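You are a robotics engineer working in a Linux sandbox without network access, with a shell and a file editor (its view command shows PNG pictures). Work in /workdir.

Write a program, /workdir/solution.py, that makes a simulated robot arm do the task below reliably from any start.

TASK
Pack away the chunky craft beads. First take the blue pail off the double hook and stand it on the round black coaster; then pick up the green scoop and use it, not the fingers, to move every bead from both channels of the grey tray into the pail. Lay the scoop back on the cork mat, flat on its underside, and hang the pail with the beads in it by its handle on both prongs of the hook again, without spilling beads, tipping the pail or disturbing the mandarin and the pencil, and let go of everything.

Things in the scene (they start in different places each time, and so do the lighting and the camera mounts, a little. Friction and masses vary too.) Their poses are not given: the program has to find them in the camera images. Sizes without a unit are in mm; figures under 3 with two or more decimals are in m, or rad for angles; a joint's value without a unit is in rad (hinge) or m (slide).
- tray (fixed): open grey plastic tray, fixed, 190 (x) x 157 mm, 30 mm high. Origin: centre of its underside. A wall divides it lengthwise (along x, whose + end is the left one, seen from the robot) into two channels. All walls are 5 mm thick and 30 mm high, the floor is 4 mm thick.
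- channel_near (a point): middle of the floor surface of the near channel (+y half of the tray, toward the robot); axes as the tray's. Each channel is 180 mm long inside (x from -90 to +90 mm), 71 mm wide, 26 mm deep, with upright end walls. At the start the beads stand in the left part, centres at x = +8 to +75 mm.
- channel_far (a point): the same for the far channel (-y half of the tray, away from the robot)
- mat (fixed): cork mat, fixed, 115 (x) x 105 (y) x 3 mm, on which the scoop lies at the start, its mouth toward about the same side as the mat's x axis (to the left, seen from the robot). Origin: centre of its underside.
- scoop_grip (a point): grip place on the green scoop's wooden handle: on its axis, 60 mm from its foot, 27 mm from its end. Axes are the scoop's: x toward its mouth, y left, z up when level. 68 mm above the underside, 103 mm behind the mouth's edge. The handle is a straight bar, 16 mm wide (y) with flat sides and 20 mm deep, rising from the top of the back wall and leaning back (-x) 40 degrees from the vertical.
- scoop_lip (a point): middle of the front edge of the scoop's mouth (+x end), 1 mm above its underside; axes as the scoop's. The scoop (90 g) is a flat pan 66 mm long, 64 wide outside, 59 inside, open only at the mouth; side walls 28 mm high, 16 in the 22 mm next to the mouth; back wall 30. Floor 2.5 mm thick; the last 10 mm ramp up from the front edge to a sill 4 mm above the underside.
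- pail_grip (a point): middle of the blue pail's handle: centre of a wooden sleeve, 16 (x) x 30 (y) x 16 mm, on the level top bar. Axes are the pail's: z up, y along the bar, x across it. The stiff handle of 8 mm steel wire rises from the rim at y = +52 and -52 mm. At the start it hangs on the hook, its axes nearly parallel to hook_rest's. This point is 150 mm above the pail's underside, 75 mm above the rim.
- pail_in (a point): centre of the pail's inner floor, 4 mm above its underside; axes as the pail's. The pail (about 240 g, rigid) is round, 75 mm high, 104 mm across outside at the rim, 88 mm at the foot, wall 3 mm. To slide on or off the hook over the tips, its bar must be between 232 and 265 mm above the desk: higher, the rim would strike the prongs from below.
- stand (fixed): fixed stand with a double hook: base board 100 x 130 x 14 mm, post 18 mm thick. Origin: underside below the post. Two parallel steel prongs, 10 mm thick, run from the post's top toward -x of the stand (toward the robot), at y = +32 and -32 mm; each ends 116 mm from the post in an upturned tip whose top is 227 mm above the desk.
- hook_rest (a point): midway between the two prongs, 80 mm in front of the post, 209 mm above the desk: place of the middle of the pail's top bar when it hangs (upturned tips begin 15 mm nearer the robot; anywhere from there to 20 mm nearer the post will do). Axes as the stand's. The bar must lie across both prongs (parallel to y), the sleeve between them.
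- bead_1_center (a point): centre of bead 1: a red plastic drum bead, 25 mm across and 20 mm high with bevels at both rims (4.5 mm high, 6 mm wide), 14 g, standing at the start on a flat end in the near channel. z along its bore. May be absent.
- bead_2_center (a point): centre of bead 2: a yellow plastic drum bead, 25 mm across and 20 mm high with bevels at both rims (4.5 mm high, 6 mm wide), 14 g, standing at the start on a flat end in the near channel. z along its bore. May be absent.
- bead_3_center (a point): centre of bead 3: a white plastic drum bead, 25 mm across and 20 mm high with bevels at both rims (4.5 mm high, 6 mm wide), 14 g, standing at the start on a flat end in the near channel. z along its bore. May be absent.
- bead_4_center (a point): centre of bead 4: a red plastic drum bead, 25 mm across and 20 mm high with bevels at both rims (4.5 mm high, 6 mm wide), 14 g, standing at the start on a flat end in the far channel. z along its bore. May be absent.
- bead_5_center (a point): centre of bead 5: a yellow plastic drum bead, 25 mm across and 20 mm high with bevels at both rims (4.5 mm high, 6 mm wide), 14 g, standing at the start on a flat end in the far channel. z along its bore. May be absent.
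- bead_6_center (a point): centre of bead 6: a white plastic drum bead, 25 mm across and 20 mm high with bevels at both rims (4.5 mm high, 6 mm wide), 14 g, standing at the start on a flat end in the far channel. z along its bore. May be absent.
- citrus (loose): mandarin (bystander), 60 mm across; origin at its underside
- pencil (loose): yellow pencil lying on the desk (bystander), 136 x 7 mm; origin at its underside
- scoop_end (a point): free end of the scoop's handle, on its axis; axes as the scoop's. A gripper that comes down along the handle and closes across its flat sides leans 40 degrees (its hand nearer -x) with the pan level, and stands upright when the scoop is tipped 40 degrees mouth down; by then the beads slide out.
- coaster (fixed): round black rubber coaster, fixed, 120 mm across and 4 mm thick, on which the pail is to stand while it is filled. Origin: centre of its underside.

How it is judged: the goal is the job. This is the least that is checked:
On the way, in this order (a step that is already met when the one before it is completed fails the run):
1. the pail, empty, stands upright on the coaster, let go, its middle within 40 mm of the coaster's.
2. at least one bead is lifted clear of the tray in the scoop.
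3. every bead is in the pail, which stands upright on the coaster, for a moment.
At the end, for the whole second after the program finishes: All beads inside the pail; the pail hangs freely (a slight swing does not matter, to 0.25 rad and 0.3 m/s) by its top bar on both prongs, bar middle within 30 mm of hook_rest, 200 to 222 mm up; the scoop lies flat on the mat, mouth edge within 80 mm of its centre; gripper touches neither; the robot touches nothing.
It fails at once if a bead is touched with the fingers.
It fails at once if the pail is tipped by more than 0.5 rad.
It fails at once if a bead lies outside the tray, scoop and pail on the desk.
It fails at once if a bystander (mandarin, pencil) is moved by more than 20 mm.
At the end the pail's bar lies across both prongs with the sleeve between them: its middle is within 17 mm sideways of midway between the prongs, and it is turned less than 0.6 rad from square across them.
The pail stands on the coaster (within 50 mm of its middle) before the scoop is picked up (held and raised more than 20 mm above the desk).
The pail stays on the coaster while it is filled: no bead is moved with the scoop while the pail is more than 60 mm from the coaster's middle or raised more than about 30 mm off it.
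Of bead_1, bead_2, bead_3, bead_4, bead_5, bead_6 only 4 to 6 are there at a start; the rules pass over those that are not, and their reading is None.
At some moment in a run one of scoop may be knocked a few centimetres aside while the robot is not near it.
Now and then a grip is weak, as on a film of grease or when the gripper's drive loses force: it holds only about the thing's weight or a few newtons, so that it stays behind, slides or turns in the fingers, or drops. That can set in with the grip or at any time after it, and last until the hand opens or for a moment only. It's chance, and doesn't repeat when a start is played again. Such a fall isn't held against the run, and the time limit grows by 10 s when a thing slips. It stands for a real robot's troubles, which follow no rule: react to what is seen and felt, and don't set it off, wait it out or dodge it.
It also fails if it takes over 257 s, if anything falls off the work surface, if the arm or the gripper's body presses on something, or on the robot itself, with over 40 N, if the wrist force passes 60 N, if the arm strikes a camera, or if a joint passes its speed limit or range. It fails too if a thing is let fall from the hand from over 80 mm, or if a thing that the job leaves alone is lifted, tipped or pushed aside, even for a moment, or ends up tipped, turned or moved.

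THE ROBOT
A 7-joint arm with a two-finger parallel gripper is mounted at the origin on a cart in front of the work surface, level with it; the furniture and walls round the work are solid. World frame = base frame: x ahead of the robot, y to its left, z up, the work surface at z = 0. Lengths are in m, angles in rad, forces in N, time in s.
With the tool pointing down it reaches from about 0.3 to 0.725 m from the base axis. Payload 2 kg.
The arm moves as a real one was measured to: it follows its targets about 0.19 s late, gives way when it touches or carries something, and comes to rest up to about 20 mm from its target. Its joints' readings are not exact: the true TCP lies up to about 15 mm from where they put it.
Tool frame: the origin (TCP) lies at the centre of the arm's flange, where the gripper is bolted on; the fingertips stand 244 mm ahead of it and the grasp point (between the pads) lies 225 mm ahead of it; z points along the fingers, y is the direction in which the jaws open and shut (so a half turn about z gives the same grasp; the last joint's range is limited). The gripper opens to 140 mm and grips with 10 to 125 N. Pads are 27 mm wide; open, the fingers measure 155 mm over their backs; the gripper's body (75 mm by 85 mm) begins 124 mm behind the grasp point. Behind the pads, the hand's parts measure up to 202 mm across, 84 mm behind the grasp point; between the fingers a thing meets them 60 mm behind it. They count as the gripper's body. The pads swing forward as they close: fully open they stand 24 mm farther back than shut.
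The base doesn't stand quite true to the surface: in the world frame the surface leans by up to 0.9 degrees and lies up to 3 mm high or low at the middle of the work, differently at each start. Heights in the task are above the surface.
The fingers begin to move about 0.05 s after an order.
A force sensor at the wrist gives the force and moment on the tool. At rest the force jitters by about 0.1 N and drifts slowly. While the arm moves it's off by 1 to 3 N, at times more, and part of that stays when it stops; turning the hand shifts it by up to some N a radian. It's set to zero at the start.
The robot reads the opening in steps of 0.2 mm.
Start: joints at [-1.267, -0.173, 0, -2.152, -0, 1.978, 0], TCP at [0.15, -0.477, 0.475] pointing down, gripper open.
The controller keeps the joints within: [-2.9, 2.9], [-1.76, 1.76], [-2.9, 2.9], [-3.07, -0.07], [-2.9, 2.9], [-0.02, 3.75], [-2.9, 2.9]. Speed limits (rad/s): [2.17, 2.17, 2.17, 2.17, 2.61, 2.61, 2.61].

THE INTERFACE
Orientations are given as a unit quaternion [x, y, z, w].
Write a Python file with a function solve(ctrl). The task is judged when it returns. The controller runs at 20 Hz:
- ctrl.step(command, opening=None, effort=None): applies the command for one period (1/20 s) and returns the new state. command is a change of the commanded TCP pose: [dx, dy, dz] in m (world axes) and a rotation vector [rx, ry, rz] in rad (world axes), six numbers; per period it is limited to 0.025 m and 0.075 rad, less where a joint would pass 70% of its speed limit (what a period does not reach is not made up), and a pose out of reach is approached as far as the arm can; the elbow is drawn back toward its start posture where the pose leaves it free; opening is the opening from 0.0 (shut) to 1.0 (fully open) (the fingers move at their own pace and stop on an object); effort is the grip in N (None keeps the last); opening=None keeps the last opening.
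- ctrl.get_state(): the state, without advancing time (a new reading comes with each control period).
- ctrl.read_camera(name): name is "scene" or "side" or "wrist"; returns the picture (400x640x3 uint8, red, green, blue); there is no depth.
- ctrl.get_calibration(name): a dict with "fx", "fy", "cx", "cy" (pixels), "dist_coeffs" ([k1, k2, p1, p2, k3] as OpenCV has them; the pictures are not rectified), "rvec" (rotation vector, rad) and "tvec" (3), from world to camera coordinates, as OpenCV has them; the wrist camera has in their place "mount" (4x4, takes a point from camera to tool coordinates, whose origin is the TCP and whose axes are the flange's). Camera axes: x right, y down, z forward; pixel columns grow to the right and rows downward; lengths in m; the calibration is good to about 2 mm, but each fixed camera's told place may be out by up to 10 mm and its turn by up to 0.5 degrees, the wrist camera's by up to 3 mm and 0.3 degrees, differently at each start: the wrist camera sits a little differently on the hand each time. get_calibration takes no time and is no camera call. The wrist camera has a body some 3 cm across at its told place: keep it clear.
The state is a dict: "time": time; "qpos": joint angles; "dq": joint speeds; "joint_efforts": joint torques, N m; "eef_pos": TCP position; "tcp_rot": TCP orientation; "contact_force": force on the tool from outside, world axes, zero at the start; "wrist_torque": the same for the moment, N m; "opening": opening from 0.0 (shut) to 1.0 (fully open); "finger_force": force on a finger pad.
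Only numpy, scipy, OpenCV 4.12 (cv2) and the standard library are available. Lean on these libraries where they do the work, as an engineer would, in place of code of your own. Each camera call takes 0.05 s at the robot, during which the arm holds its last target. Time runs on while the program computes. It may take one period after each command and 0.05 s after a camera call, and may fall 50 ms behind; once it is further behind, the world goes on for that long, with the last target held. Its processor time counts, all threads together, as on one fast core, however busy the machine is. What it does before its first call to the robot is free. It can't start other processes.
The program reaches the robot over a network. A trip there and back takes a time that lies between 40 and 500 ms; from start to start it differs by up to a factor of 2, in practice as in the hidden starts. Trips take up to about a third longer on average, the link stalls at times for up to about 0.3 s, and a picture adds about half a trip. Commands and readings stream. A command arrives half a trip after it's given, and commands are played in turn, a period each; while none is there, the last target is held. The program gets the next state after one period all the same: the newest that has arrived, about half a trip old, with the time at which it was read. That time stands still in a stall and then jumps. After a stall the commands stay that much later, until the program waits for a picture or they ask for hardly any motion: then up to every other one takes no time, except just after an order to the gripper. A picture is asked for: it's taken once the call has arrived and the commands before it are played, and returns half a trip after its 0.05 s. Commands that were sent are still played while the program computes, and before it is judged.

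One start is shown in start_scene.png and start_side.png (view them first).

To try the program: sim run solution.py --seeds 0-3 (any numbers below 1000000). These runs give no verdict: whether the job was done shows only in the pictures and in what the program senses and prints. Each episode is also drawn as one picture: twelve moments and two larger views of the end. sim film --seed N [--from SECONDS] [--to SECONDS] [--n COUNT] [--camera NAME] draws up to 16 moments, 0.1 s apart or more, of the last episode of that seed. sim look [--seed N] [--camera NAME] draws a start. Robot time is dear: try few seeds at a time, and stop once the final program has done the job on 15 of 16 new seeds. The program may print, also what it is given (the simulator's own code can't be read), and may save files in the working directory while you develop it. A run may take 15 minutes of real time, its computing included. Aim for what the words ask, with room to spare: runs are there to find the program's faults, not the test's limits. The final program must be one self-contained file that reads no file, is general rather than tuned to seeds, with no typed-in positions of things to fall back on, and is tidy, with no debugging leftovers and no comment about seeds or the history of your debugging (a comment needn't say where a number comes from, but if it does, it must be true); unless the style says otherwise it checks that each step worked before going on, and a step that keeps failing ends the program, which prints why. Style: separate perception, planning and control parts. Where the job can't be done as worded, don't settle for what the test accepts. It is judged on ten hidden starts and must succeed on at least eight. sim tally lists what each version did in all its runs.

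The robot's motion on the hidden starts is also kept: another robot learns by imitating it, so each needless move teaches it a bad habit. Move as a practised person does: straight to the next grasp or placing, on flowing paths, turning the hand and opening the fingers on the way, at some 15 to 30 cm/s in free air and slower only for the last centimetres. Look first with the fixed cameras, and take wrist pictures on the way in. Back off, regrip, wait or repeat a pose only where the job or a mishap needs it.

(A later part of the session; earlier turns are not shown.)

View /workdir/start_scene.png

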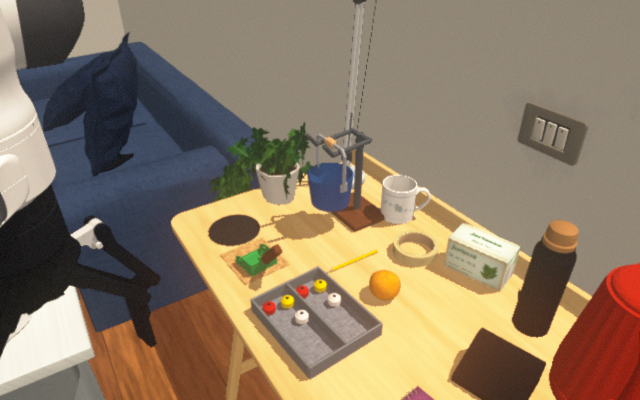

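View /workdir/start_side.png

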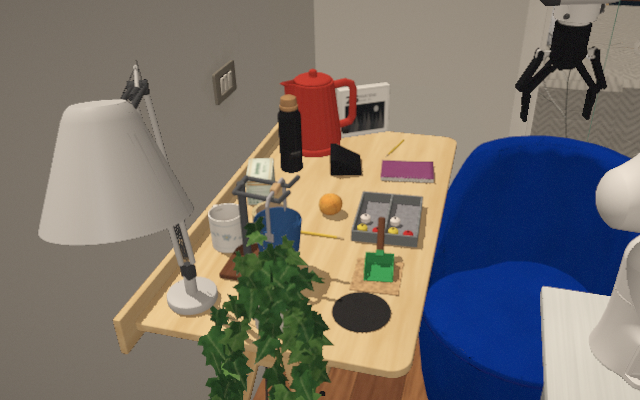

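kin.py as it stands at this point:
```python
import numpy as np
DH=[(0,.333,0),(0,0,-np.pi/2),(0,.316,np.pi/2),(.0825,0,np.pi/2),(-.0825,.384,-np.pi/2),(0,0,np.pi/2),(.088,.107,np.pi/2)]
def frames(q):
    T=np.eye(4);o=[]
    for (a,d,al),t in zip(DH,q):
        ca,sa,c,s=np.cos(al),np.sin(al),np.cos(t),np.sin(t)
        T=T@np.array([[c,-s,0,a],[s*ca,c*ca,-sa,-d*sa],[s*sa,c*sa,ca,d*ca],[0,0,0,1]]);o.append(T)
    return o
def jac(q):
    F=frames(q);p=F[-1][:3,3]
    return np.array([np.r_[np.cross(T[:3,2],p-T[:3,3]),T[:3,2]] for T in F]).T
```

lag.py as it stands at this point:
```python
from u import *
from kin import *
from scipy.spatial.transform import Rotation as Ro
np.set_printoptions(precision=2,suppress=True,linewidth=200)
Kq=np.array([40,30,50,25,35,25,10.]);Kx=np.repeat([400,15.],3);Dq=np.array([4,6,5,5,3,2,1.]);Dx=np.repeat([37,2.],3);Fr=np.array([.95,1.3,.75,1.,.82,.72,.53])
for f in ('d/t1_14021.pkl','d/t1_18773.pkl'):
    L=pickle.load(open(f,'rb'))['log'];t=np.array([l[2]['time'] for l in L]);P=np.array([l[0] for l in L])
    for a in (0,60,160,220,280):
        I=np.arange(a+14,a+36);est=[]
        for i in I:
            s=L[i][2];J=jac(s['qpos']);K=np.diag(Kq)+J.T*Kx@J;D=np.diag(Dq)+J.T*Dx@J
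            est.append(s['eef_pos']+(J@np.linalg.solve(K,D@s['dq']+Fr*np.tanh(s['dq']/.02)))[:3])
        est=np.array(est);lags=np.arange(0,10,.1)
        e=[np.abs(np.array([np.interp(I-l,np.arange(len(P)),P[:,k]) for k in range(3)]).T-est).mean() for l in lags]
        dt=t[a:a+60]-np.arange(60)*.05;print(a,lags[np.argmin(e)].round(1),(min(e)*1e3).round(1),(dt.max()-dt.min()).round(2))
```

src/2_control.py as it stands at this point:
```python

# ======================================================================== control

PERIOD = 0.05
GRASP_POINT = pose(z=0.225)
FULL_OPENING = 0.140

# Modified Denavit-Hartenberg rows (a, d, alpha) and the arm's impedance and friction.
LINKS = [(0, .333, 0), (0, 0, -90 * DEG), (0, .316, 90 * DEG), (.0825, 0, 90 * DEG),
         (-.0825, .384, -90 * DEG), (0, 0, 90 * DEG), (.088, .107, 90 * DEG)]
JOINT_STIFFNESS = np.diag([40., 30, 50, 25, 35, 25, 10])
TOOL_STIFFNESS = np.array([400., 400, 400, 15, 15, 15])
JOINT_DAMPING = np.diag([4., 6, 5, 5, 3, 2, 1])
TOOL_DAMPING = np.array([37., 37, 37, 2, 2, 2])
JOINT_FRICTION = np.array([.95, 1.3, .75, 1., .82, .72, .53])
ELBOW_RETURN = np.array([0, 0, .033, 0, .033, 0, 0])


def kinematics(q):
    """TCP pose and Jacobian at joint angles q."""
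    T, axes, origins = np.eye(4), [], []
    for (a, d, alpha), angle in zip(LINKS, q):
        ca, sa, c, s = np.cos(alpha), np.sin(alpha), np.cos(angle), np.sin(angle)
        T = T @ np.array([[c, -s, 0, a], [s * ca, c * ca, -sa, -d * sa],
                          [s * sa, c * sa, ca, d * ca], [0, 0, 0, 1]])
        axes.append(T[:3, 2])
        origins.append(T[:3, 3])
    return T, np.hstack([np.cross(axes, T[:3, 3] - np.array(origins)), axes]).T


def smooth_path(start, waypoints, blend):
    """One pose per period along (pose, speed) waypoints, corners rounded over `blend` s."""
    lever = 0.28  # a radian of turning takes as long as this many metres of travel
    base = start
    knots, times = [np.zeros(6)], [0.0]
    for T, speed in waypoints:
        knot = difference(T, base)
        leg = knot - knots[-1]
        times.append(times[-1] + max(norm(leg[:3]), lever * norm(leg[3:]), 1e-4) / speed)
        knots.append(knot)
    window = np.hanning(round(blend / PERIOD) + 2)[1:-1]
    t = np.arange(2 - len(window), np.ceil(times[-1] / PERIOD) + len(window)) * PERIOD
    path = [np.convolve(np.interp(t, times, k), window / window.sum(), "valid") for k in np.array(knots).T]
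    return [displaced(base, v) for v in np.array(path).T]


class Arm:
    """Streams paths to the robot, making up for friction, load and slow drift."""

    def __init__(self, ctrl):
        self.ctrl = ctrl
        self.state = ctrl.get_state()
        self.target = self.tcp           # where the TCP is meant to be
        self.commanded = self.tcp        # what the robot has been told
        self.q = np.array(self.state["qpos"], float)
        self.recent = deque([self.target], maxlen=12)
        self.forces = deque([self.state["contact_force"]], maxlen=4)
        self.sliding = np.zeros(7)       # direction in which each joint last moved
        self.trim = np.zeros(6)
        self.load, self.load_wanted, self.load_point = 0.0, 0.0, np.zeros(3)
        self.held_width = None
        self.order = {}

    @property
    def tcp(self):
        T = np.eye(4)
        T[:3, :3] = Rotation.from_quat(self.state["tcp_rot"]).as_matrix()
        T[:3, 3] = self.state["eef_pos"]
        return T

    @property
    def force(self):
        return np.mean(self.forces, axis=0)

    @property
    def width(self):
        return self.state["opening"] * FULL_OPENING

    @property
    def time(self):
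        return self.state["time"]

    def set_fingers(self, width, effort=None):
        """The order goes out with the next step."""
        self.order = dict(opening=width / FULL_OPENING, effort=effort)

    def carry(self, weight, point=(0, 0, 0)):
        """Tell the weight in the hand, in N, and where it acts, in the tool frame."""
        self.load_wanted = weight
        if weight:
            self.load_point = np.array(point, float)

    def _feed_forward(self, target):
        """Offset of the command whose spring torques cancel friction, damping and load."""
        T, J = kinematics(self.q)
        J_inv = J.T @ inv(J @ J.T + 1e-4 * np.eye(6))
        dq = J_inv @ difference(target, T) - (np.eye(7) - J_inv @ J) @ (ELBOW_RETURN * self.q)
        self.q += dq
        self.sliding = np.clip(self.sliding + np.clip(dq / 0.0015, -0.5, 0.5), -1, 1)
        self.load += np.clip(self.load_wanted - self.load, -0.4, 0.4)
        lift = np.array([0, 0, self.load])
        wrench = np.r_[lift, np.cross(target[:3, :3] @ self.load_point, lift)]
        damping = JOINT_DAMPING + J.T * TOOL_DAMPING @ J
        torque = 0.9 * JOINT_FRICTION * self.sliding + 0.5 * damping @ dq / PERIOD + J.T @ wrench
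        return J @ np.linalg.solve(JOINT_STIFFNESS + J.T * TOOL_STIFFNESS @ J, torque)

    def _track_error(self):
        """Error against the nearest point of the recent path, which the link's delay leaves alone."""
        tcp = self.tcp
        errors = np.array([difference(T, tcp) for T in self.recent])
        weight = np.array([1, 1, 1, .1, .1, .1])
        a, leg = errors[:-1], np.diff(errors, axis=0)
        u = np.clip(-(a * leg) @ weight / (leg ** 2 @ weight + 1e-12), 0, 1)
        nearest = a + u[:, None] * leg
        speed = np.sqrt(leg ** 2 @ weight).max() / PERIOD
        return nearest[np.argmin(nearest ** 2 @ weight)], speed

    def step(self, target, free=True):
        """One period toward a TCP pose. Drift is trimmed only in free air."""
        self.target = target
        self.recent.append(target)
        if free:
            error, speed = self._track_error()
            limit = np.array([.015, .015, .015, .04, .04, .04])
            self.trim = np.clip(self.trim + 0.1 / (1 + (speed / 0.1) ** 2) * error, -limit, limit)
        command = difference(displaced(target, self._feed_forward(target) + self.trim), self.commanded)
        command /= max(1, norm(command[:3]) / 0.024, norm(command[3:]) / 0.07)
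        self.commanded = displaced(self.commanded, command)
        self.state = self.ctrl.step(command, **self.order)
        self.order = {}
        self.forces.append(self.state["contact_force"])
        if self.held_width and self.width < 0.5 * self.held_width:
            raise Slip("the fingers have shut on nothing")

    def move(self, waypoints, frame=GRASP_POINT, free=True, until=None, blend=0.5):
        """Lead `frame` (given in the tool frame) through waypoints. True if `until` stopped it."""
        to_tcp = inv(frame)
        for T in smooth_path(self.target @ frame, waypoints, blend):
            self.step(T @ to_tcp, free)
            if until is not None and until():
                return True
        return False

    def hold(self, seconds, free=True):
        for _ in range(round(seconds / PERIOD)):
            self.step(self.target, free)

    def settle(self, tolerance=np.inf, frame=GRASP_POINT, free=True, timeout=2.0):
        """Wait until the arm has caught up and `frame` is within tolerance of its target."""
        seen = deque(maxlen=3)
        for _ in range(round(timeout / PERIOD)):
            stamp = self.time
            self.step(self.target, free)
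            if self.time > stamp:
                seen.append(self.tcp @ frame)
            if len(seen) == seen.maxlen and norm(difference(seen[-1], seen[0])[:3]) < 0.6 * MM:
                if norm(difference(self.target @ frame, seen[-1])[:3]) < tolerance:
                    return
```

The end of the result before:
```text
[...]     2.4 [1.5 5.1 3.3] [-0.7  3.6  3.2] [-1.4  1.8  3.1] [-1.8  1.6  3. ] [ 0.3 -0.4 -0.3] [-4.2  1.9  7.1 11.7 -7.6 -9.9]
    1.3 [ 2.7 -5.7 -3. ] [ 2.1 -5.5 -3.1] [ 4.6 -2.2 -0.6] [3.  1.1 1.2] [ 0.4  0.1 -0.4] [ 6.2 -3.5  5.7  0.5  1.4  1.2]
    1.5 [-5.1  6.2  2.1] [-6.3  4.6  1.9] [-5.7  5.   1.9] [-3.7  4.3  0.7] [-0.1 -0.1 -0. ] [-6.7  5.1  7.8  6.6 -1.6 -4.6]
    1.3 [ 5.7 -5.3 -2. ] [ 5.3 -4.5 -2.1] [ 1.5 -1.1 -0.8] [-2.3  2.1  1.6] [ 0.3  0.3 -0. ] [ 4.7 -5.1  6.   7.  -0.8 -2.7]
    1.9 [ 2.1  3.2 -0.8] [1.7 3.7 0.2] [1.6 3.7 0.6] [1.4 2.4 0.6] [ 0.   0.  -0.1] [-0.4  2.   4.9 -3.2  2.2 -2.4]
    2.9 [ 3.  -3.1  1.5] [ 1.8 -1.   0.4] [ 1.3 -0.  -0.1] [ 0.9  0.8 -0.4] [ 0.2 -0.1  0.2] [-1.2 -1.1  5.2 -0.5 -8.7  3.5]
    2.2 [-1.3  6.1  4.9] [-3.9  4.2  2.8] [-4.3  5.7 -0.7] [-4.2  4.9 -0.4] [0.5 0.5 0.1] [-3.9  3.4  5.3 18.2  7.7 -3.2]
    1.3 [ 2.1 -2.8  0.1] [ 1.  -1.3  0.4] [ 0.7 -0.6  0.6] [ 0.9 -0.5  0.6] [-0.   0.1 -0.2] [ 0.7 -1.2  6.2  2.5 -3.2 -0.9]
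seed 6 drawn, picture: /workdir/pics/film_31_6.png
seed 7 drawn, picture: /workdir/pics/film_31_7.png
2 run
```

```bash
cd /workdir; cat > fr.py <<'E'
exec(open('idn.py').read().split('tg=tau')[0])
im=np.full((800,1600,3),255,np.uint8)
for j in range(7):
    m=I[abs(dq[I,j])>.02]
    A=np.c_[X,np.sign(dq[:,j]),dq[:,j],ddq];x=np.linalg.lstsq(A[m],tau[m,j],rcond=1e-5)[0]
    y=tau[:,j]-X@x[:8]-ddq@x[10:]
    ox,oy=200+400*(j%4),200+400*(j//4);cv2.line(im,(ox-190,oy),(ox+190,oy),(200,200,200));cv2.line(im,(ox,oy-190),(ox,oy+190),(200,200,200))
    for k in(-1,1):cv2.line(im,(ox-190,oy+100*k),(ox+190,oy+100*k),(200,200,200))
    for i in I: cv2.circle(im,(int(ox+np.clip(dq[i,j]*900,-195,195)),int(oy-y[i]*100)),1,(0,0,0),-1)
cv2.imwrite('pics/z.png',im)
E
python3 fr.py >/dev/null
```

View /workdir/pics/z.png

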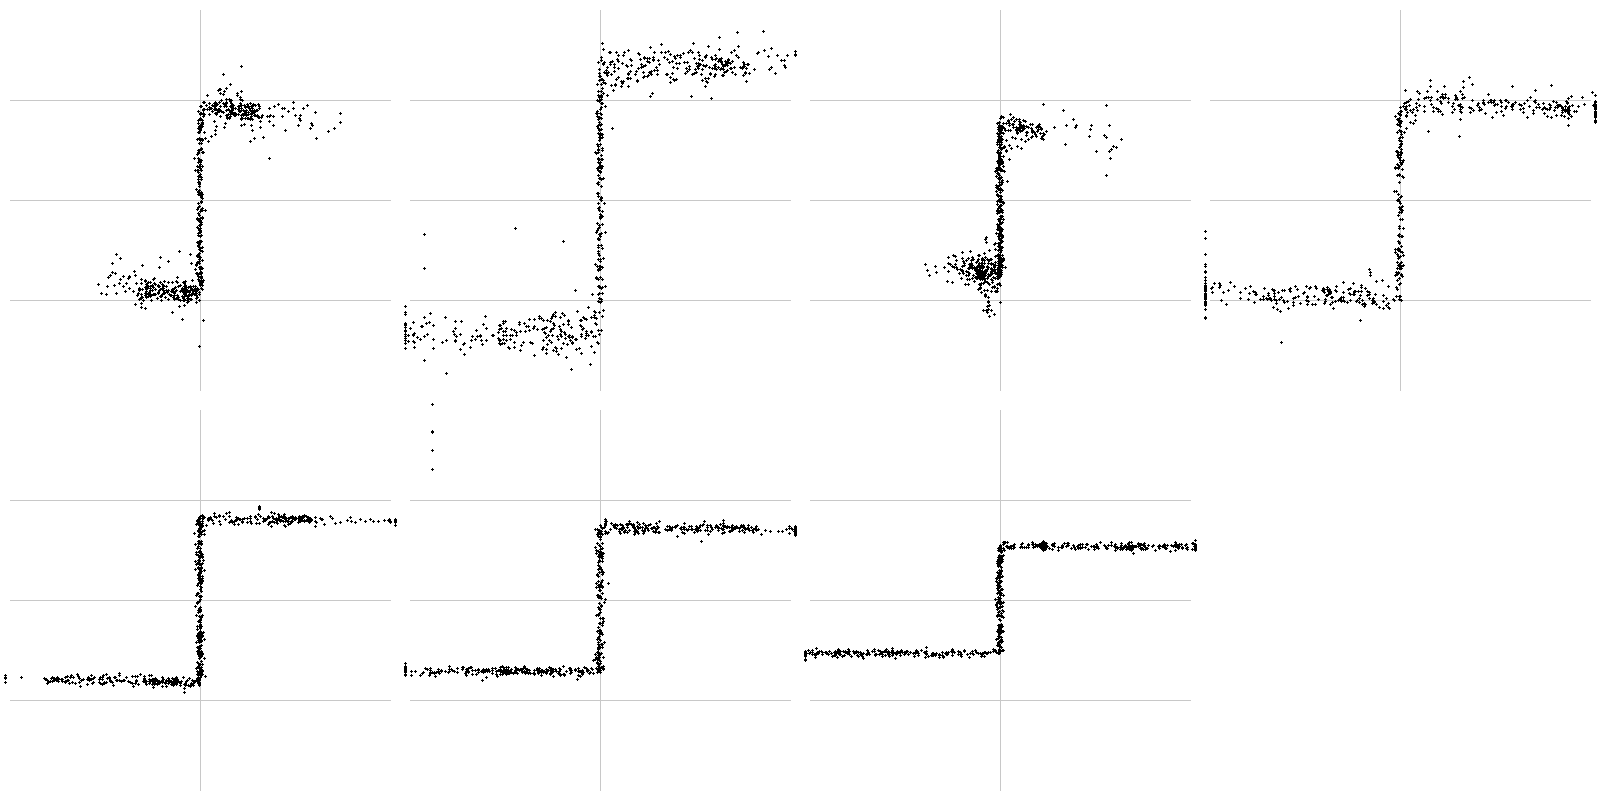

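```bash
cd /workdir; cat > osim.py <<'E'
import numpy as np,pickle
from kin import *
from scipy.spatial.transform import Rotation as Ro
Kq=np.array([40,30,50,25,35,25,10.]);Kx=np.repeat([400,15.],3);Dq=np.array([4,6,5,5,3,2,1.]);Dx=np.repeat([37,2.],3);Fr=np.array([.9,1.33,.72,.95,.81,.72,.535])
ms=[4.97,.65,3.23,3.59,1.23,1.67,2.0];cs=[(0,0,-.05),(0,-.03,0),(.03,.04,-.07),(-.05,.1,.03),(-.01,.04,-.04),(.06,-.01,-.01),(0,0,.03)]
def mass(q):
    F=frames(q);M=np.eye(7)*.1;Z=np.array([T[:3,2] for T in F]);O=np.array([T[:3,3] for T in F])
    for k in range(7):
        c=F[k][:3,:3]@cs[k]+O[k];Jv=np.cross(Z,c-O).T*(np.arange(7)<=k);Jw=Z.T*(np.arange(7)<=k);M+=ms[k]*Jv.T@Jv+.012*Jw.T@Jw*(k<5)
    return M
class Sim:
    def __init__(s,q=None,lag=3,bias=(0,0,0,0),fs=1):
        s.q=np.array([-1.267,-0.1706,0,-2.1526,0,1.9784,0]) if q is None else q.copy();s.qc=s.q.copy();s.dq=np.zeros(7);s.T=frames(s.q)[-1];s.queue=[s.qc.copy()]*lag;s.t=0;s.f=np.zeros(7);s.bias=np.array(bias);s.fs=fs
    def get_state(s):
        T=frames(s.q)[-1];return dict(time=s.t,qpos=s.q.copy(),dq=s.dq.copy(),eef_pos=T[:3,3],tcp_rot=Ro.from_matrix(T[:3,:3]).as_quat(),contact_force=np.zeros(3),opening=1)
    def step(s,c,**k):
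        s.T=s.T.copy();s.T[:3,3]+=c[:3];s.T[:3,:3]=Ro.from_rotvec(c[3:]).as_matrix()@s.T[:3,:3]
        for it in range(2):
            T=frames(s.qc)[-1];e=np.r_[s.T[:3,3]-T[:3,3],Ro.from_matrix(s.T[:3,:3]@T[:3,:3].T).as_rotvec()];J=jac(s.qc);Ji=np.linalg.pinv(J)
            s.qc=s.qc+Ji@e-(it==0)*(np.eye(7)-Ji@J)@(s.qc*[0,0,.033,0,.033,0,0])
        s.queue.append(s.qc.copy());qc=s.queue.pop(0)
        J=jac(s.q);K=np.diag(Kq)+J.T*Kx@J;D=np.diag(Dq)+J.T*Dx@J;M=mass(s.q);h=.0125;A=np.linalg.inv(M+h*D)*h
        R=frames(s.q)[-1][:3,:3];g=np.array([0,0,-1.]);tb=J.T@np.r_[g*s.bias[0],np.cross(R@s.bias[1:],g)]
        for i in range(4):
            v=A@(M@s.dq/h+K@(qc-s.q)+tb)-A@s.f
            for it in range(6):
                for j in range(7):
                    f=min(max(s.f[j]+v[j]/A[j,j],-Fr[j]*s.fs),Fr[j]*s.fs);v-=A[:,j]*(f-s.f[j]);s.f[j]=f
            s.dq=v;s.q=s.q+h*v
        s.t+=.05;return s.get_state()
if __name__=='__main__':
    from scipy.optimize import least_squares
    np.set_printoptions(precision=3,suppress=True,linewidth=200)
    def run(L,b,lag):
        s=Sim(L[0][2]['qpos'],lag,b);o=[];p,r=L[0][2]['eef_pos'],Ro.from_quat(L[0][2]['tcp_rot'])
        for pn,qn,st in L:
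            rn=Ro.from_quat(qn);x=s.step(np.r_[pn-p,(rn*r.inv()).as_rotvec()]);p,r=pn,rn
            o.append(np.r_[x['eef_pos']-st['eef_pos'],.3*(Ro.from_quat(x['tcp_rot'])*Ro.from_quat(st['tcp_rot']).inv()).as_rotvec(),x['qpos'][2]-st['qpos'][2]])
        return np.array(o)*1e3
    L1=pickle.load(open('d/t1_14021.pkl','rb'))['log'];L2=pickle.load(open('d/t2.pkl','rb'))[:400]
    idx=[i for i in range(30,len(L1)) if np.allclose(L1[i][0],L1[i-14][0])]
    f=lambda b:np.r_[run(L1,b,3)[idx,:6].ravel(),run(L2,b,7)[90::4,:6].ravel()]
    print(f([0,0,0,0]).reshape(-1,6).std(0))
    r=least_squares(f,[1,0,0,.05],diff_step=None,x_scale=[1,.1,.1,.1],max_nfev=6,jac=lambda b:np.array([(f(b+d)-f(b-d))/2/d.sum() for d in np.diag([.3,.03,.03,.03])]).T);print(r.x,r.fun.reshape(-1,6).std(0))
    print(run(L1,r.x,3)[idx[::5]].round(1))
E
time python3 osim.py
```

```text
[0.888 0.69  0.757 1.389 1.576 2.27 ]
[ 2.786 -0.332  0.232  0.41 ] [0.85  0.641 0.726 1.129 1.229 2.319]
[[ -0.1  -0.1  -0.4  -0.5   0.1  -1.2   9.5]
 [ -0.1  -0.1  -0.4  -0.4   0.1  -1.2  10.9]
 [ -0.2  -0.4  -0.8  -1.3  -0.2  -1.3   9.1]
 [ -0.7  -0.3  -1.   -0.1  -0.2  -1.6   8.5]
 [ -0.7  -0.2  -1.   -0.1  -0.2  -1.6   8.2]
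 [ -0.1  -0.3  -0.8   0.6   0.5  -0.6  10.7]
 [ -0.3  -1.1  -0.4   1.7   0.9  -4.2  -7.9]
 [ -0.4  -1.2  -0.3   2.2   0.1  -3.9 -17.3]
 [ -0.4  -1.1  -0.3   2.2   0.1  -3.8 -16.4]
 [ -0.4  -0.6   0.5   1.5   0.6  -4.3  -7.7]
 [ -0.5  -0.6   0.5   1.4   0.7  -4.2  -6.9]
 [ -0.2  -0.3   0.6   1.1   0.9  -4.1  -4.3]
 [ -0.1  -0.3   0.7   1.    0.9  -4.1  -2.4]
 [ -0.6  -0.8   0.7   1.    1.   -4.4  -2.3]
 [ -0.6  -0.8   0.7   1.    1.   -4.4  -2.3]
 [ -0.2  -0.3  -0.9   1.3  -4.2  -4.8  12.1]]

real	1m26.379s
user	1m26.954s
sys	0m0.088s
```

```bash
cd /workdir; python3 - <<'E'
s=open('osim.py').read()
s=s.replace("np.cross(R@s.bias[1:],g)]","np.cross(R@s.bias[1:4],g)]+s.bias[4:11]").replace("bias=(0,0,0,0)","bias=np.zeros(15)").replace("s.T=frames(s.q)[-1];s.queue","s.T=frames(s.q)[-1];s.T[:3,3]+=np.array(bias[11:14])*.002;s.queue").replace("s.qc*[0,0,.033,0,.033,0,0]","s.qc*[0,0,1,0,1,0,0]*(.033+s.bias[14]*.003)")
s=s[:s.index("    f=lambda b")]+'''
    def f(b): return np.r_[(run(L1,b,3)[idx]*[1,1,1,1,1,1,.1]).ravel(),(run(L2,b,7)[90::4]*[1,1,1,1,1,1,.1]).ravel()]
    import multiprocessing as mp
    b=np.zeros(15);b[0]=2;h=np.r_[.3,.05,.05,.05,np.ones(7)*.1,.5,.5,.5,.3]
    with mp.Pool(4) as P:
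      for it in range(4):
        o=P.map(f,[b]+[b+d for d in np.diag(h)]);Jm=np.array([x-o[0] for x in o[1:]]).T;print(b,o[0].reshape(-1,7).std(0),o[0].reshape(-1,7).mean(0))
        b=b-h*np.linalg.solve(Jm.T@Jm+.5*np.eye(15),Jm.T@o[0]+.5*b/h)
    print(b);print(run(L1,b,3)[idx[::5]].round(1))
'''
open('osim.py','w').write(s)
E
OMP_NUM_THREADS=1 python3 osim.py
```

```text
[2. 0. 0. 0. 0. 0. 0. 0. 0. 0. 0. 0. 0. 0. 0.] [0.845 0.67  0.715 1.462 1.363 2.299 1.534] [-0.976  0.357  0.331  2.77   1.278 -1.953 -1.153]
[ 2.246 -0.165  0.057  0.356 -0.13  -0.06   0.554  0.05  -0.244  0.089 -0.141  0.291  0.024 -0.226  0.781] [0.805 0.665 0.754 1.284 1.145 2.352 1.319] [ 0.058 -0.077 -0.008  0.063 -0.039  0.027 -0.414]
[ 2.249 -0.174  0.059  0.36  -0.135 -0.059  0.557  0.045 -0.243  0.084 -0.14   0.299  0.029 -0.227  0.815] [0.805 0.666 0.755 1.285 1.143 2.352 1.315] [ 0.063 -0.075  0.     0.035 -0.045  0.028 -0.412]
[ 2.247 -0.174  0.059  0.36  -0.134 -0.059  0.557  0.044 -0.243  0.083 -0.14   0.3    0.027 -0.229  0.809] [0.805 0.666 0.755 1.285 1.143 2.352 1.315] [ 0.063 -0.075  0.     0.036 -0.045  0.028 -0.412]
[ 2.247 -0.174  0.059  0.36  -0.135 -0.059  0.557  0.044 -0.243  0.083 -0.14   0.3    0.027 -0.229  0.81 ]
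[[ 0.4  0.3 -0.3 -0.9  0.9  0.7  8.7]
 [ 0.4  0.3 -0.3 -0.9  0.9  0.7  9.5]
 [ 0.1 -0.3 -0.7 -0.9  0.1  0.5  6. ]
 [-0.4  0.  -0.8  0.3 -0.   0.6  9.1]
 [-0.4  0.  -0.8  0.3  0.   0.6  9.4]
 [ 0.3 -0.  -0.6 -1.6  0.6  1.6 12.5]
 [ 0.1 -0.5 -0.2  2.1  1.2 -3.1  8.5]
 [-0.1 -0.8 -0.   2.5  0.1 -2.7  2.2]
 [-0.1 -0.8  0.   2.5  0.1 -2.6  2.8]
 [ 0.   0.   0.8  1.7  0.7 -3.2  6.6]
 [-0.  -0.   0.8  1.6  0.8 -3.1  7. ]
 [ 0.1  0.1  0.9  1.4  1.  -3.1  8. ]
 [ 0.2  0.2  0.9  1.3  1.  -3.1  8.7]
 [-0.2 -0.2  0.9  1.4  1.  -3.3  8.8]
 [-0.2 -0.2  0.9  1.4  1.  -3.3  8.8]
 [ 0.5 -0.  -0.8  0.6 -3.6 -2.8  7.6]]
```

```bash
cd /workdir; python3 - <<'E'
s=open('src/2_control.py').read()
a=s.index("    def _feed_forward");b=s.index("    def _track_error")
s=s[:a]+'''    def _feed_forward(self, target):
        """Offset of the command whose spring torques cancel friction, damping and load."""
        T, J = kinematics(self.q)
        elbow = np.linalg.svd(J)[2][-1]
        elbow *= np.sign(elbow[2])
        compliance = inv(JOINT_STIFFNESS + J.T * TOOL_STIFFNESS @ J)
        damping = (JOINT_DAMPING + J.T * TOOL_DAMPING @ J) / PERIOD
        self.load += np.clip(self.load_wanted - self.load, -0.4, 0.4)
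        up = np.array([0, 0, 1.0])
        wrench = np.r_[(HAND_EXCESS + self.load) * up,
                       np.cross(target[:3, :3] @ (self.load * self.load_point + HAND_MOMENT), up)]
        # The elbow's swing is not commanded: try a range, keep the one its spring agrees with.
        swings = np.linspace(-1, 1, 61) ** 3 * 0.03
        dq = J.T @ np.linalg.solve(J @ J.T + 1e-4 * np.eye(6), difference(target, T)) + np.outer(swings, elbow)
        sliding = np.clip(self.sliding + np.clip(dq / EPS, -0.6, 0.6), -1, 1)
        stretch = (FRAC * JOINT_FRICTION * sliding + J.T @ wrench) @ compliance
        drag = dq @ damping @ compliance
        drawn_back = self.q_told - ELBOW_RETURN * self.q_told
        best = np.argmin(abs((self.q + dq + stretch + drag - drawn_back) @ elbow))
        self.q += dq[best]
        self.sliding = sliding[best]
        offset = stretch[best] + DAMP * drag[best]
        self.q_told = self.q + offset + elbow * ((drawn_back - self.q - offset) @ elbow)
        return J @ offset

'''+s[b:]
s=s.replace("        self.recent =","        self.q_told = self.q.copy()\n        self.recent =")
s=s.replace("        command = difference(displaced(target, self._feed_forward(target) + self.trim), self.commanded)","        aim = displaced(target, self.trim)\n        command = difference(displaced(aim, self._feed_forward(aim)), self.commanded)")
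s=s.replace("0.1 / (1 + (speed / 0.1) ** 2)","GAIN / (1 + (speed / VS) ** 2)")
s=s.replace("[.95, 1.3, .75, 1., .82, .72, .53])","[.9, 1.33, .72, .95, .81, .72, .53])\nHAND_EXCESS = 2.2\nHAND_MOMENT = np.array([-.1, .03, .3])\nEPS,FRAC,DAMP,GAIN,VS=.0015,.95,.5,.07,.05")
open('src/2_control.py','w').write(s)
E
cat > tune.py <<'E'
import sys,osim,multiprocessing as mp
src=open('src/0_head.py').read()+open('src/2_control.py').read()
def run(a):
    par,lag=a
    G={};exec(src,G);G.update(zip(('EPS','FRAC','DAMP','GAIN','VS'),par));globals().update({k:v for k,v in G.items() if k[0]!='_'})
    def R(x,y,z,yaw,lean): return pose(x,y,z,yaw,-lean)@np.diag([-1,1,-1,1.])
    a=Arm(osim.Sim(None,lag,[2.247,-0.174,0.059,0.36,-0.135,-0.059,0.557,0.044,-0.243,0.083,-0.14,0.3,0.027,-0.229,0.81]));h=np.pi/2;F=pose(-.08,0,.31);O=[]
    def go(*w):
        a.move(w);o=[]
        for i in range(4):
            a.hold(.3);e=difference(a.target@F,a.tcp@F);o.append(norm(e[:3])*1e3)
        O.append(o+[norm(e[3:])/DEG])
    go((R(.69,-.08,.29,h,0),.28))
    go((R(.69,-.08,.26,h,0),.06))
    go((R(.6,-.05,.28,1.5*h,0),.25),(R(.5,0,.2,2*h,0),.25))
    go((R(.5,-.2,.17,h,.2),.25))
    go((R(.5,-.2,.13,h,.2),.08))
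    go((R(.54,-.42,.15,h,.2),.25))
    go((R(.544,-.42,.11,h,.2),.06))
    go((R(.544,-.34,.11,h,.2),.06))
    go((R(.5,-.04,.22,h,0),.25),(R(.5,-.04,.22,h,-.6),.2))
    go((R(.46,-.42,.15,h,.2),.25))
    go((R(.456,-.42,.11,h,.2),.06))
    return np.array(O)
import numpy as np
np.set_printoptions(precision=1,suppress=True,linewidth=200)
P=eval(sys.argv[1]);A=[(p,l) for p in P for l in(3,6)]
with mp.Pool(4) as pl:
    for a,o in zip(A,pl.map(run,A)): print(a,o.mean(0),o.max(0),o[:,1])
E
OMP_NUM_THREADS=1 python3 tune.py "[(.0015,.95,.5,0,.05),(.0015,.95,.5,.07,.05),(.0015,.95,0,.07,.05),(.0015,.95,1,.07,.05),(.0005,.95,.5,.07,.05),(.0015,.95,.5,.07,.015),(.0005,.95,.5,.04,.015),(.0005,1,.5,.04,.015),(.003,.95,.5,.07,.015),(.0005,.85,.5,.07,.015)]"
```

```text
((0.0015, 0.95, 0.5, 0, 0.05), 3) [3.5 3.  3.  2.9 0.5] [7.  5.8 6.  5.3 0.7] [4.5 1.8 1.6 2.3 3.9 4.  2.9 1.  2.8 5.8 2.8]
((0.0015, 0.95, 0.5, 0, 0.05), 6) [4.6 3.2 3.  3.  0.5] [11.   6.5  5.7  5.7  0.7] [4.9 1.9 1.8 2.5 3.9 3.9 2.9 1.  2.8 6.5 2.8]
((0.0015, 0.95, 0.5, 0.07, 0.05), 3) [2.8 2.2 1.4 1.4 0.2] [6.3 4.8 3.3 3.  0.4] [4.8 0.9 1.6 1.3 2.6 1.7 1.8 2.  1.6 3.8 2.1]
((0.0015, 0.95, 0.5, 0.07, 0.05), 6) [4.2 2.4 1.9 1.6 0.2] [11.1  5.2  3.3  4.3  0.3] [5.2 1.2 1.5 1.5 2.6 2.  1.6 1.9 2.6 4.8 2. ]
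((0.0015, 0.95, 0, 0.07, 0.05), 3) [2.4 1.9 1.1 0.9 0.1] [6.  4.6 2.4 2.5 0.3] [4.6 1.2 0.9 1.2 1.8 1.7 0.9 1.8 1.7 4.  1.3]
((0.0015, 0.95, 0, 0.07, 0.05), 6) [3.7 2.1 1.9 1.2 0.1] [10.3  4.4  4.3  2.4  0.2] [4.4 1.  0.9 1.6 1.8 2.  1.4 1.6 2.1 4.3 2. ]
((0.0015, 0.95, 1, 0.07, 0.05), 3) [4.9 2.4 2.4 2.4 0.2] [10.8  3.1  4.2  3.3  0.6] [2.7 0.9 2.5 2.9 1.8 2.  3.1 2.4 2.8 2.4 2.6]
((0.0015, 0.95, 1, 0.07, 0.05), 6) [6.4 4.2 2.2 3.8 0.3] [14.2  7.5  4.8  6.5  0.7] [5.9 0.6 4.9 3.6 4.8 7.5 3.4 3.3 4.2 4.5 3.6]
((0.0005, 0.95, 0.5, 0.07, 0.05), 3) [2.7 1.5 1.3 1.1 0.1] [6.  3.6 2.3 1.5 0.2] [3.6 0.9 1.4 1.3 0.6 2.2 0.9 1.7 1.2 2.8 0.4]
((0.0005, 0.95, 0.5, 0.07, 0.05), 6) [4.2 2.3 1.2 1.6 0.2] [10.6  4.7  2.5  3.3  0.3] [4.7 1.  1.6 1.4 2.7 2.2 1.8 1.8 1.7 4.1 2.1]
((0.0015, 0.95, 0.5, 0.07, 0.015), 3) [2.8 2.1 1.6 1.4 0.2] [6.2 4.5 3.1 2.9 0.4] [4.5 0.7 1.5 1.3 2.6 1.3 1.4 2.  1.8 4.3 2.1]
((0.0015, 0.95, 0.5, 0.07, 0.015), 6) [4.3 2.4 2.  1.6 0.2] [11.2  5.   3.4  4.1  0.3] [5.  1.5 1.4 1.6 2.5 2.6 1.5 1.3 2.4 4.6 2.2]
((0.0005, 0.95, 0.5, 0.04, 0.015), 3) [2.7 2.  1.1 1.  0.1] [5.9 4.1 2.1 1.9 0.3] [3.9 0.3 1.7 1.1 2.7 1.8 1.4 2.3 0.6 4.1 2. ]
((0.0005, 0.95, 0.5, 0.04, 0.015), 6) [4.2 2.  1.4 1.1 0.1] [11.   4.5  2.4  2.5  0.4] [4.5 0.4 1.9 1.1 2.6 1.6 1.1 2.3 1.2 3.8 2. ]
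((0.0005, 1, 0.5, 0.04, 0.015), 3) [2.7 2.1 1.1 1.  0.1] [5.9 3.9 2.3 1.9 0.3] [3.7 0.5 1.8 1.1 3.  2.3 1.6 2.7 0.5 3.9 2.2]
((0.0005, 1, 0.5, 0.04, 0.015), 6) [4.2 2.1 1.4 1.2 0.1] [10.8  4.3  2.8  2.6  0.4] [4.3 0.4 2.  1.1 2.8 1.7 1.2 2.7 1.2 3.7 2.2]
((0.003, 0.95, 0.5, 0.07, 0.015), 3) [2.9 2.3 2.  1.6 0.2] [6.6 5.1 3.4 3.4 0.3] [5.1 1.1 1.5 1.8 2.5 2.5 1.5 1.  1.8 4.8 1.9]
((0.003, 0.95, 0.5, 0.07, 0.015), 6) [4.4 2.6 2.3 1.8 0.2] [11.3  5.9  5.   4.7  0.4] [5.9 2.3 1.3 2.  2.5 2.8 1.9 1.  2.1 4.8 2. ]
((0.0005, 0.85, 0.5, 0.07, 0.015), 3) [2.7 2.1 1.4 0.8 0.1] [6.1 4.3 3.  1.9 0.2] [4.2 1.3 1.7 1.3 1.6 2.1 2.1 1.1 1.3 4.3 2. ]
((0.0005, 0.85, 0.5, 0.07, 0.015), 6) [4.2 2.4 1.7 1.1 0.2] [11.4  4.9  3.7  2.3  0.3] [4.9 1.7 1.6 1.2 1.8 2.2 2.6 1.1 1.8 4.2 2.8]
```

```bash
cd /workdir; python3 - <<'E'
s=open('src/2_control.py').read()
s=s.replace("np.array([-.1, .03, .3])","np.array([-.17, .06, .36])\nJOINT_BIAS = np.array([.13, .06, -.55, -.04, .24, -.08, .14])").replace("+ J.T @ wrench)","+ JOINT_BIAS + J.T @ wrench)").replace("=.0015,.95,.5,.07,.05","=.0007,.92,0,.06,.04")
open('src/2_control.py','w').write(s)
E
OMP_NUM_THREADS=1 python3 tune.py "[(.0007,.92,0,0,.05),(.0007,.92,0,0.06,.04)]"; cat src/0_head.py src/2_control.py t3.py > r.py; sim run r.py --seeds 8-9
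```

```text
((0.0007, 0.92, 0, 0, 0.05), 3) [2.6 2.  1.9 1.8 0.2] [5.2 3.8 3.  2.5 0.2] [2.9 1.1 0.6 1.5 2.6 2.8 1.8 1.3 1.8 3.8 1.8]
((0.0007, 0.92, 0, 0, 0.05), 6) [3.7 2.1 1.9 1.8 0.2] [9.  4.5 3.2 2.7 0.3] [3.3 1.4 0.8 1.5 2.6 2.6 1.9 1.3 1.9 4.5 1.9]
((0.0007, 0.92, 0, 0.06, 0.04), 3) [2.3 1.7 1.  0.8 0.1] [5.7 3.9 2.6 1.7 0.2] [3.9 1.2 1.1 0.8 1.6 1.8 0.8 1.4 1.1 3.2 1.6]
((0.0007, 0.92, 0, 0.06, 0.04), 6) [3.6 1.9 1.6 1.1 0.2] [10.4  4.1  4.   2.2  0.3] [3.8 1.2 1.2 1.  1.6 1.5 1.  1.3 1.5 4.1 2.5]
seed 8: ran (37.46 s)
  peaks (forces smoothed over 0.04 s; joint_speed as a share of its limit): {'wrist_N': 2.44, 'joint_speed': 0.45}
  printed:
    3.2 [10.8 -1.3  1. ] [-1.7  0.1  1.8] [-4.   1.5 -0.1] [ 0.2  1.4 -1.1] [ 0.1 -0.2  0.5] [ 0.5 -0.7  0.5  1.7  5.1  3.3]
    1.3 [-1.2 -0.   1.3] [-0.4  0.  -0.3] [-0.1  0.1 -0.3] [ 0.1  0.1 -0.1] [ 0.  -0.1  0. ] [-1.8 -0.5  0.5  1.6 -1.4  6.4]
    2.5 [ 1.  -3.3 -0.6] [ 1.1 -2.8 -0.8] [ 1.2 -2.7 -0.2] [ 0.5 -1.8  0.5] [-0.2 -0.   0.3] [-0.4 -0.8  0.  -4.6 -0.3 14.8]
    2.5 [4.2 3.2 1.8] [1.3 2.9 1.7] [0.4 1.5 1.3] [0.  0.7 0.9] [ 0.1 -0.  -0.3] [-0.6  0.4  1.1 -0.5  0.7  4.2]
    1.4 [ 0.7 -0.3  1.3] [ 0.1 -0.1  1.2] [-0.5  0.2 -0.2] [-0.6 -0.  -1.8] [0.  0.1 0.1] [-1.1  0.3  1.4 -0.5 -2.3  7.4]
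    1.6 [ 5.7 -2.5 -0.1] [-0.2  0.4  1.5] [-0.2 -0.6 -0.5] [ 0.  -0.5 -0.8] [ 0.1 -0.  -0.2] [-0.2 -0.5  0.9  2.6  0.3  4.3]
    1.5 [ 0.8  0.  -0.4] [0.4 0.1 1. ] [0.1 0.3 0.9] [-0.2  0.5  0.1] [-0. -0.  0.] [-0.6  0.1  1.7  1.5 -2.8  4.3]
    2.2 [ 0.3 -0.  -1. ] [ 0.7 -0.4 -0.5] [ 0.4 -0.5 -0.5] [ 0.3 -0.6 -0.6] [ 0.  0. -0.] [-1.6 -0.3  0.6  1.7 -2.   2.9]
    2.8 [ 3.9 -6.1  2. ] [ 1.7 -1.9  1.6] [ 1.3 -0.8  0.5] [ 0.7  0.  -0.2] [-0.1 -0.   0. ] [-0.3 -0.4  0.9 -4.2 -2.7  3.2]
    2.4 [2.7 6.4 4.8] [-4.   3.5  2.6] [-0.9  0.9  0.2] [-0.1  0.1 -0.5] [-0.  0. -0.] [-0.8 -0.1  1.5  2.6  0.7  4.3]
    1.4 [ 0.5 -0.4  0. ] [ 0.3 -0.2  0.1] [ 0.2  0.  -0. ] [ 0.   0.2 -0.9] [-0.   0.  -0.1] [-0.7  0.5  1.5  0.1 -1.6  5.7]
seed 9: ran (36.68 s, 0.05 s of it while the program computed)
  peaks (forces smoothed over 0.04 s; joint_speed as a share of its limit): {'wrist_N': 2.16, 'joint_speed': 0.45}
  printed:
    3.1 [ 0.9 -3.5  3.1] [-3.9  1.3  0.1] [-0.3  0.4  0. ] [ 0.9 -0.1  0.4] [ 0.  -0.3  0.3] [-0.1 -0.2  0.3  1.7  3.5  5.1]
    1.1 [-0.9 -0.2  1.4] [-0.1 -0.1 -0.3] [ 0.1  0.  -0.2] [ 0.1  0.1 -0. ] [ 0. -0.  0.] [-1.7 -0.5  0.5  1.6 -1.5  6.6]
    2.4 [ 1.3 -3.2 -0.7] [ 1.  -2.9 -0.8] [ 1.1 -2.7  0.1] [ 0.4 -1.8  0.5] [-0.2 -0.   0.3] [-0.5 -0.7  0.1 -4.5 -0.4 14.7]
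    2.4 [3.2 4.1 1.8] [0.8 2.3 1.5] [0.4 1.3 1.3] [0.2 0.7 0.3] [ 0.1  0.  -0.3] [-0.7  0.2  1.  -0.8  0.6  5.3]
    1.3 [ 0.6 -0.   1.3] [0.2 0.  1.3] [-0.6  0.3 -0.9] [-0.4 -0.1 -1.6] [0.  0.1 0.1] [-1.   0.3  1.2 -0.4 -1.8  7.4]
    1.5 [ 4.  -0.   1.1] [-0.3  0.2  1.2] [ 0.1 -0.5 -0.5] [ 0.3 -0.3 -0.6] [ 0.1 -0.  -0.2] [-0.5 -0.5  0.8  2.5  0.1  4.2]
    1.4 [0.5 0.2 0.9] [0.3 0.3 0.8] [0.  0.4 0.5] [-0.3  0.5 -0.3] [-0.  0.  0.] [-0.6  0.2  1.5  1.6 -2.3  4.4]
    2.1 [ 0.4 -0.1 -0.9] [ 0.7 -0.5 -0.4] [ 0.4 -0.5 -0.5] [ 0.3 -0.6 -0.6] [ 0.  0. -0.] [-1.6 -0.3  0.6  1.6 -1.9  3. ]
    2.8 [ 3.5 -5.5  2.6] [ 1.5 -1.5  1.3] [ 1.2 -0.7  0.3] [ 0.7 -0.1 -0.2] [-0.1 -0.   0. ] [-0.4 -0.3  0.9 -4.  -2.6  3.4]
    2.4 [2.3 5.9 4.8] [-3.8  3.2  2.5] [-0.5  0.8  0.2] [ 0.1  0.1 -0.3] [-0.  0. -0.] [-0.8 -0.1  1.4  2.1  0.6  4.2]
    1.4 [ 0.4 -0.2  0.1] [ 0.3 -0.1  0.2] [ 0.2  0.1 -0.1] [ 0.   0.2 -1. ] [-0.   0.  -0.1] [-0.7  0.5  1.4  0.1 -1.5  5.7]
seed 8 drawn, picture: /workdir/pics/film_33_8.png
seed 9 drawn, picture: /workdir/pics/film_33_9.png
2 run
```

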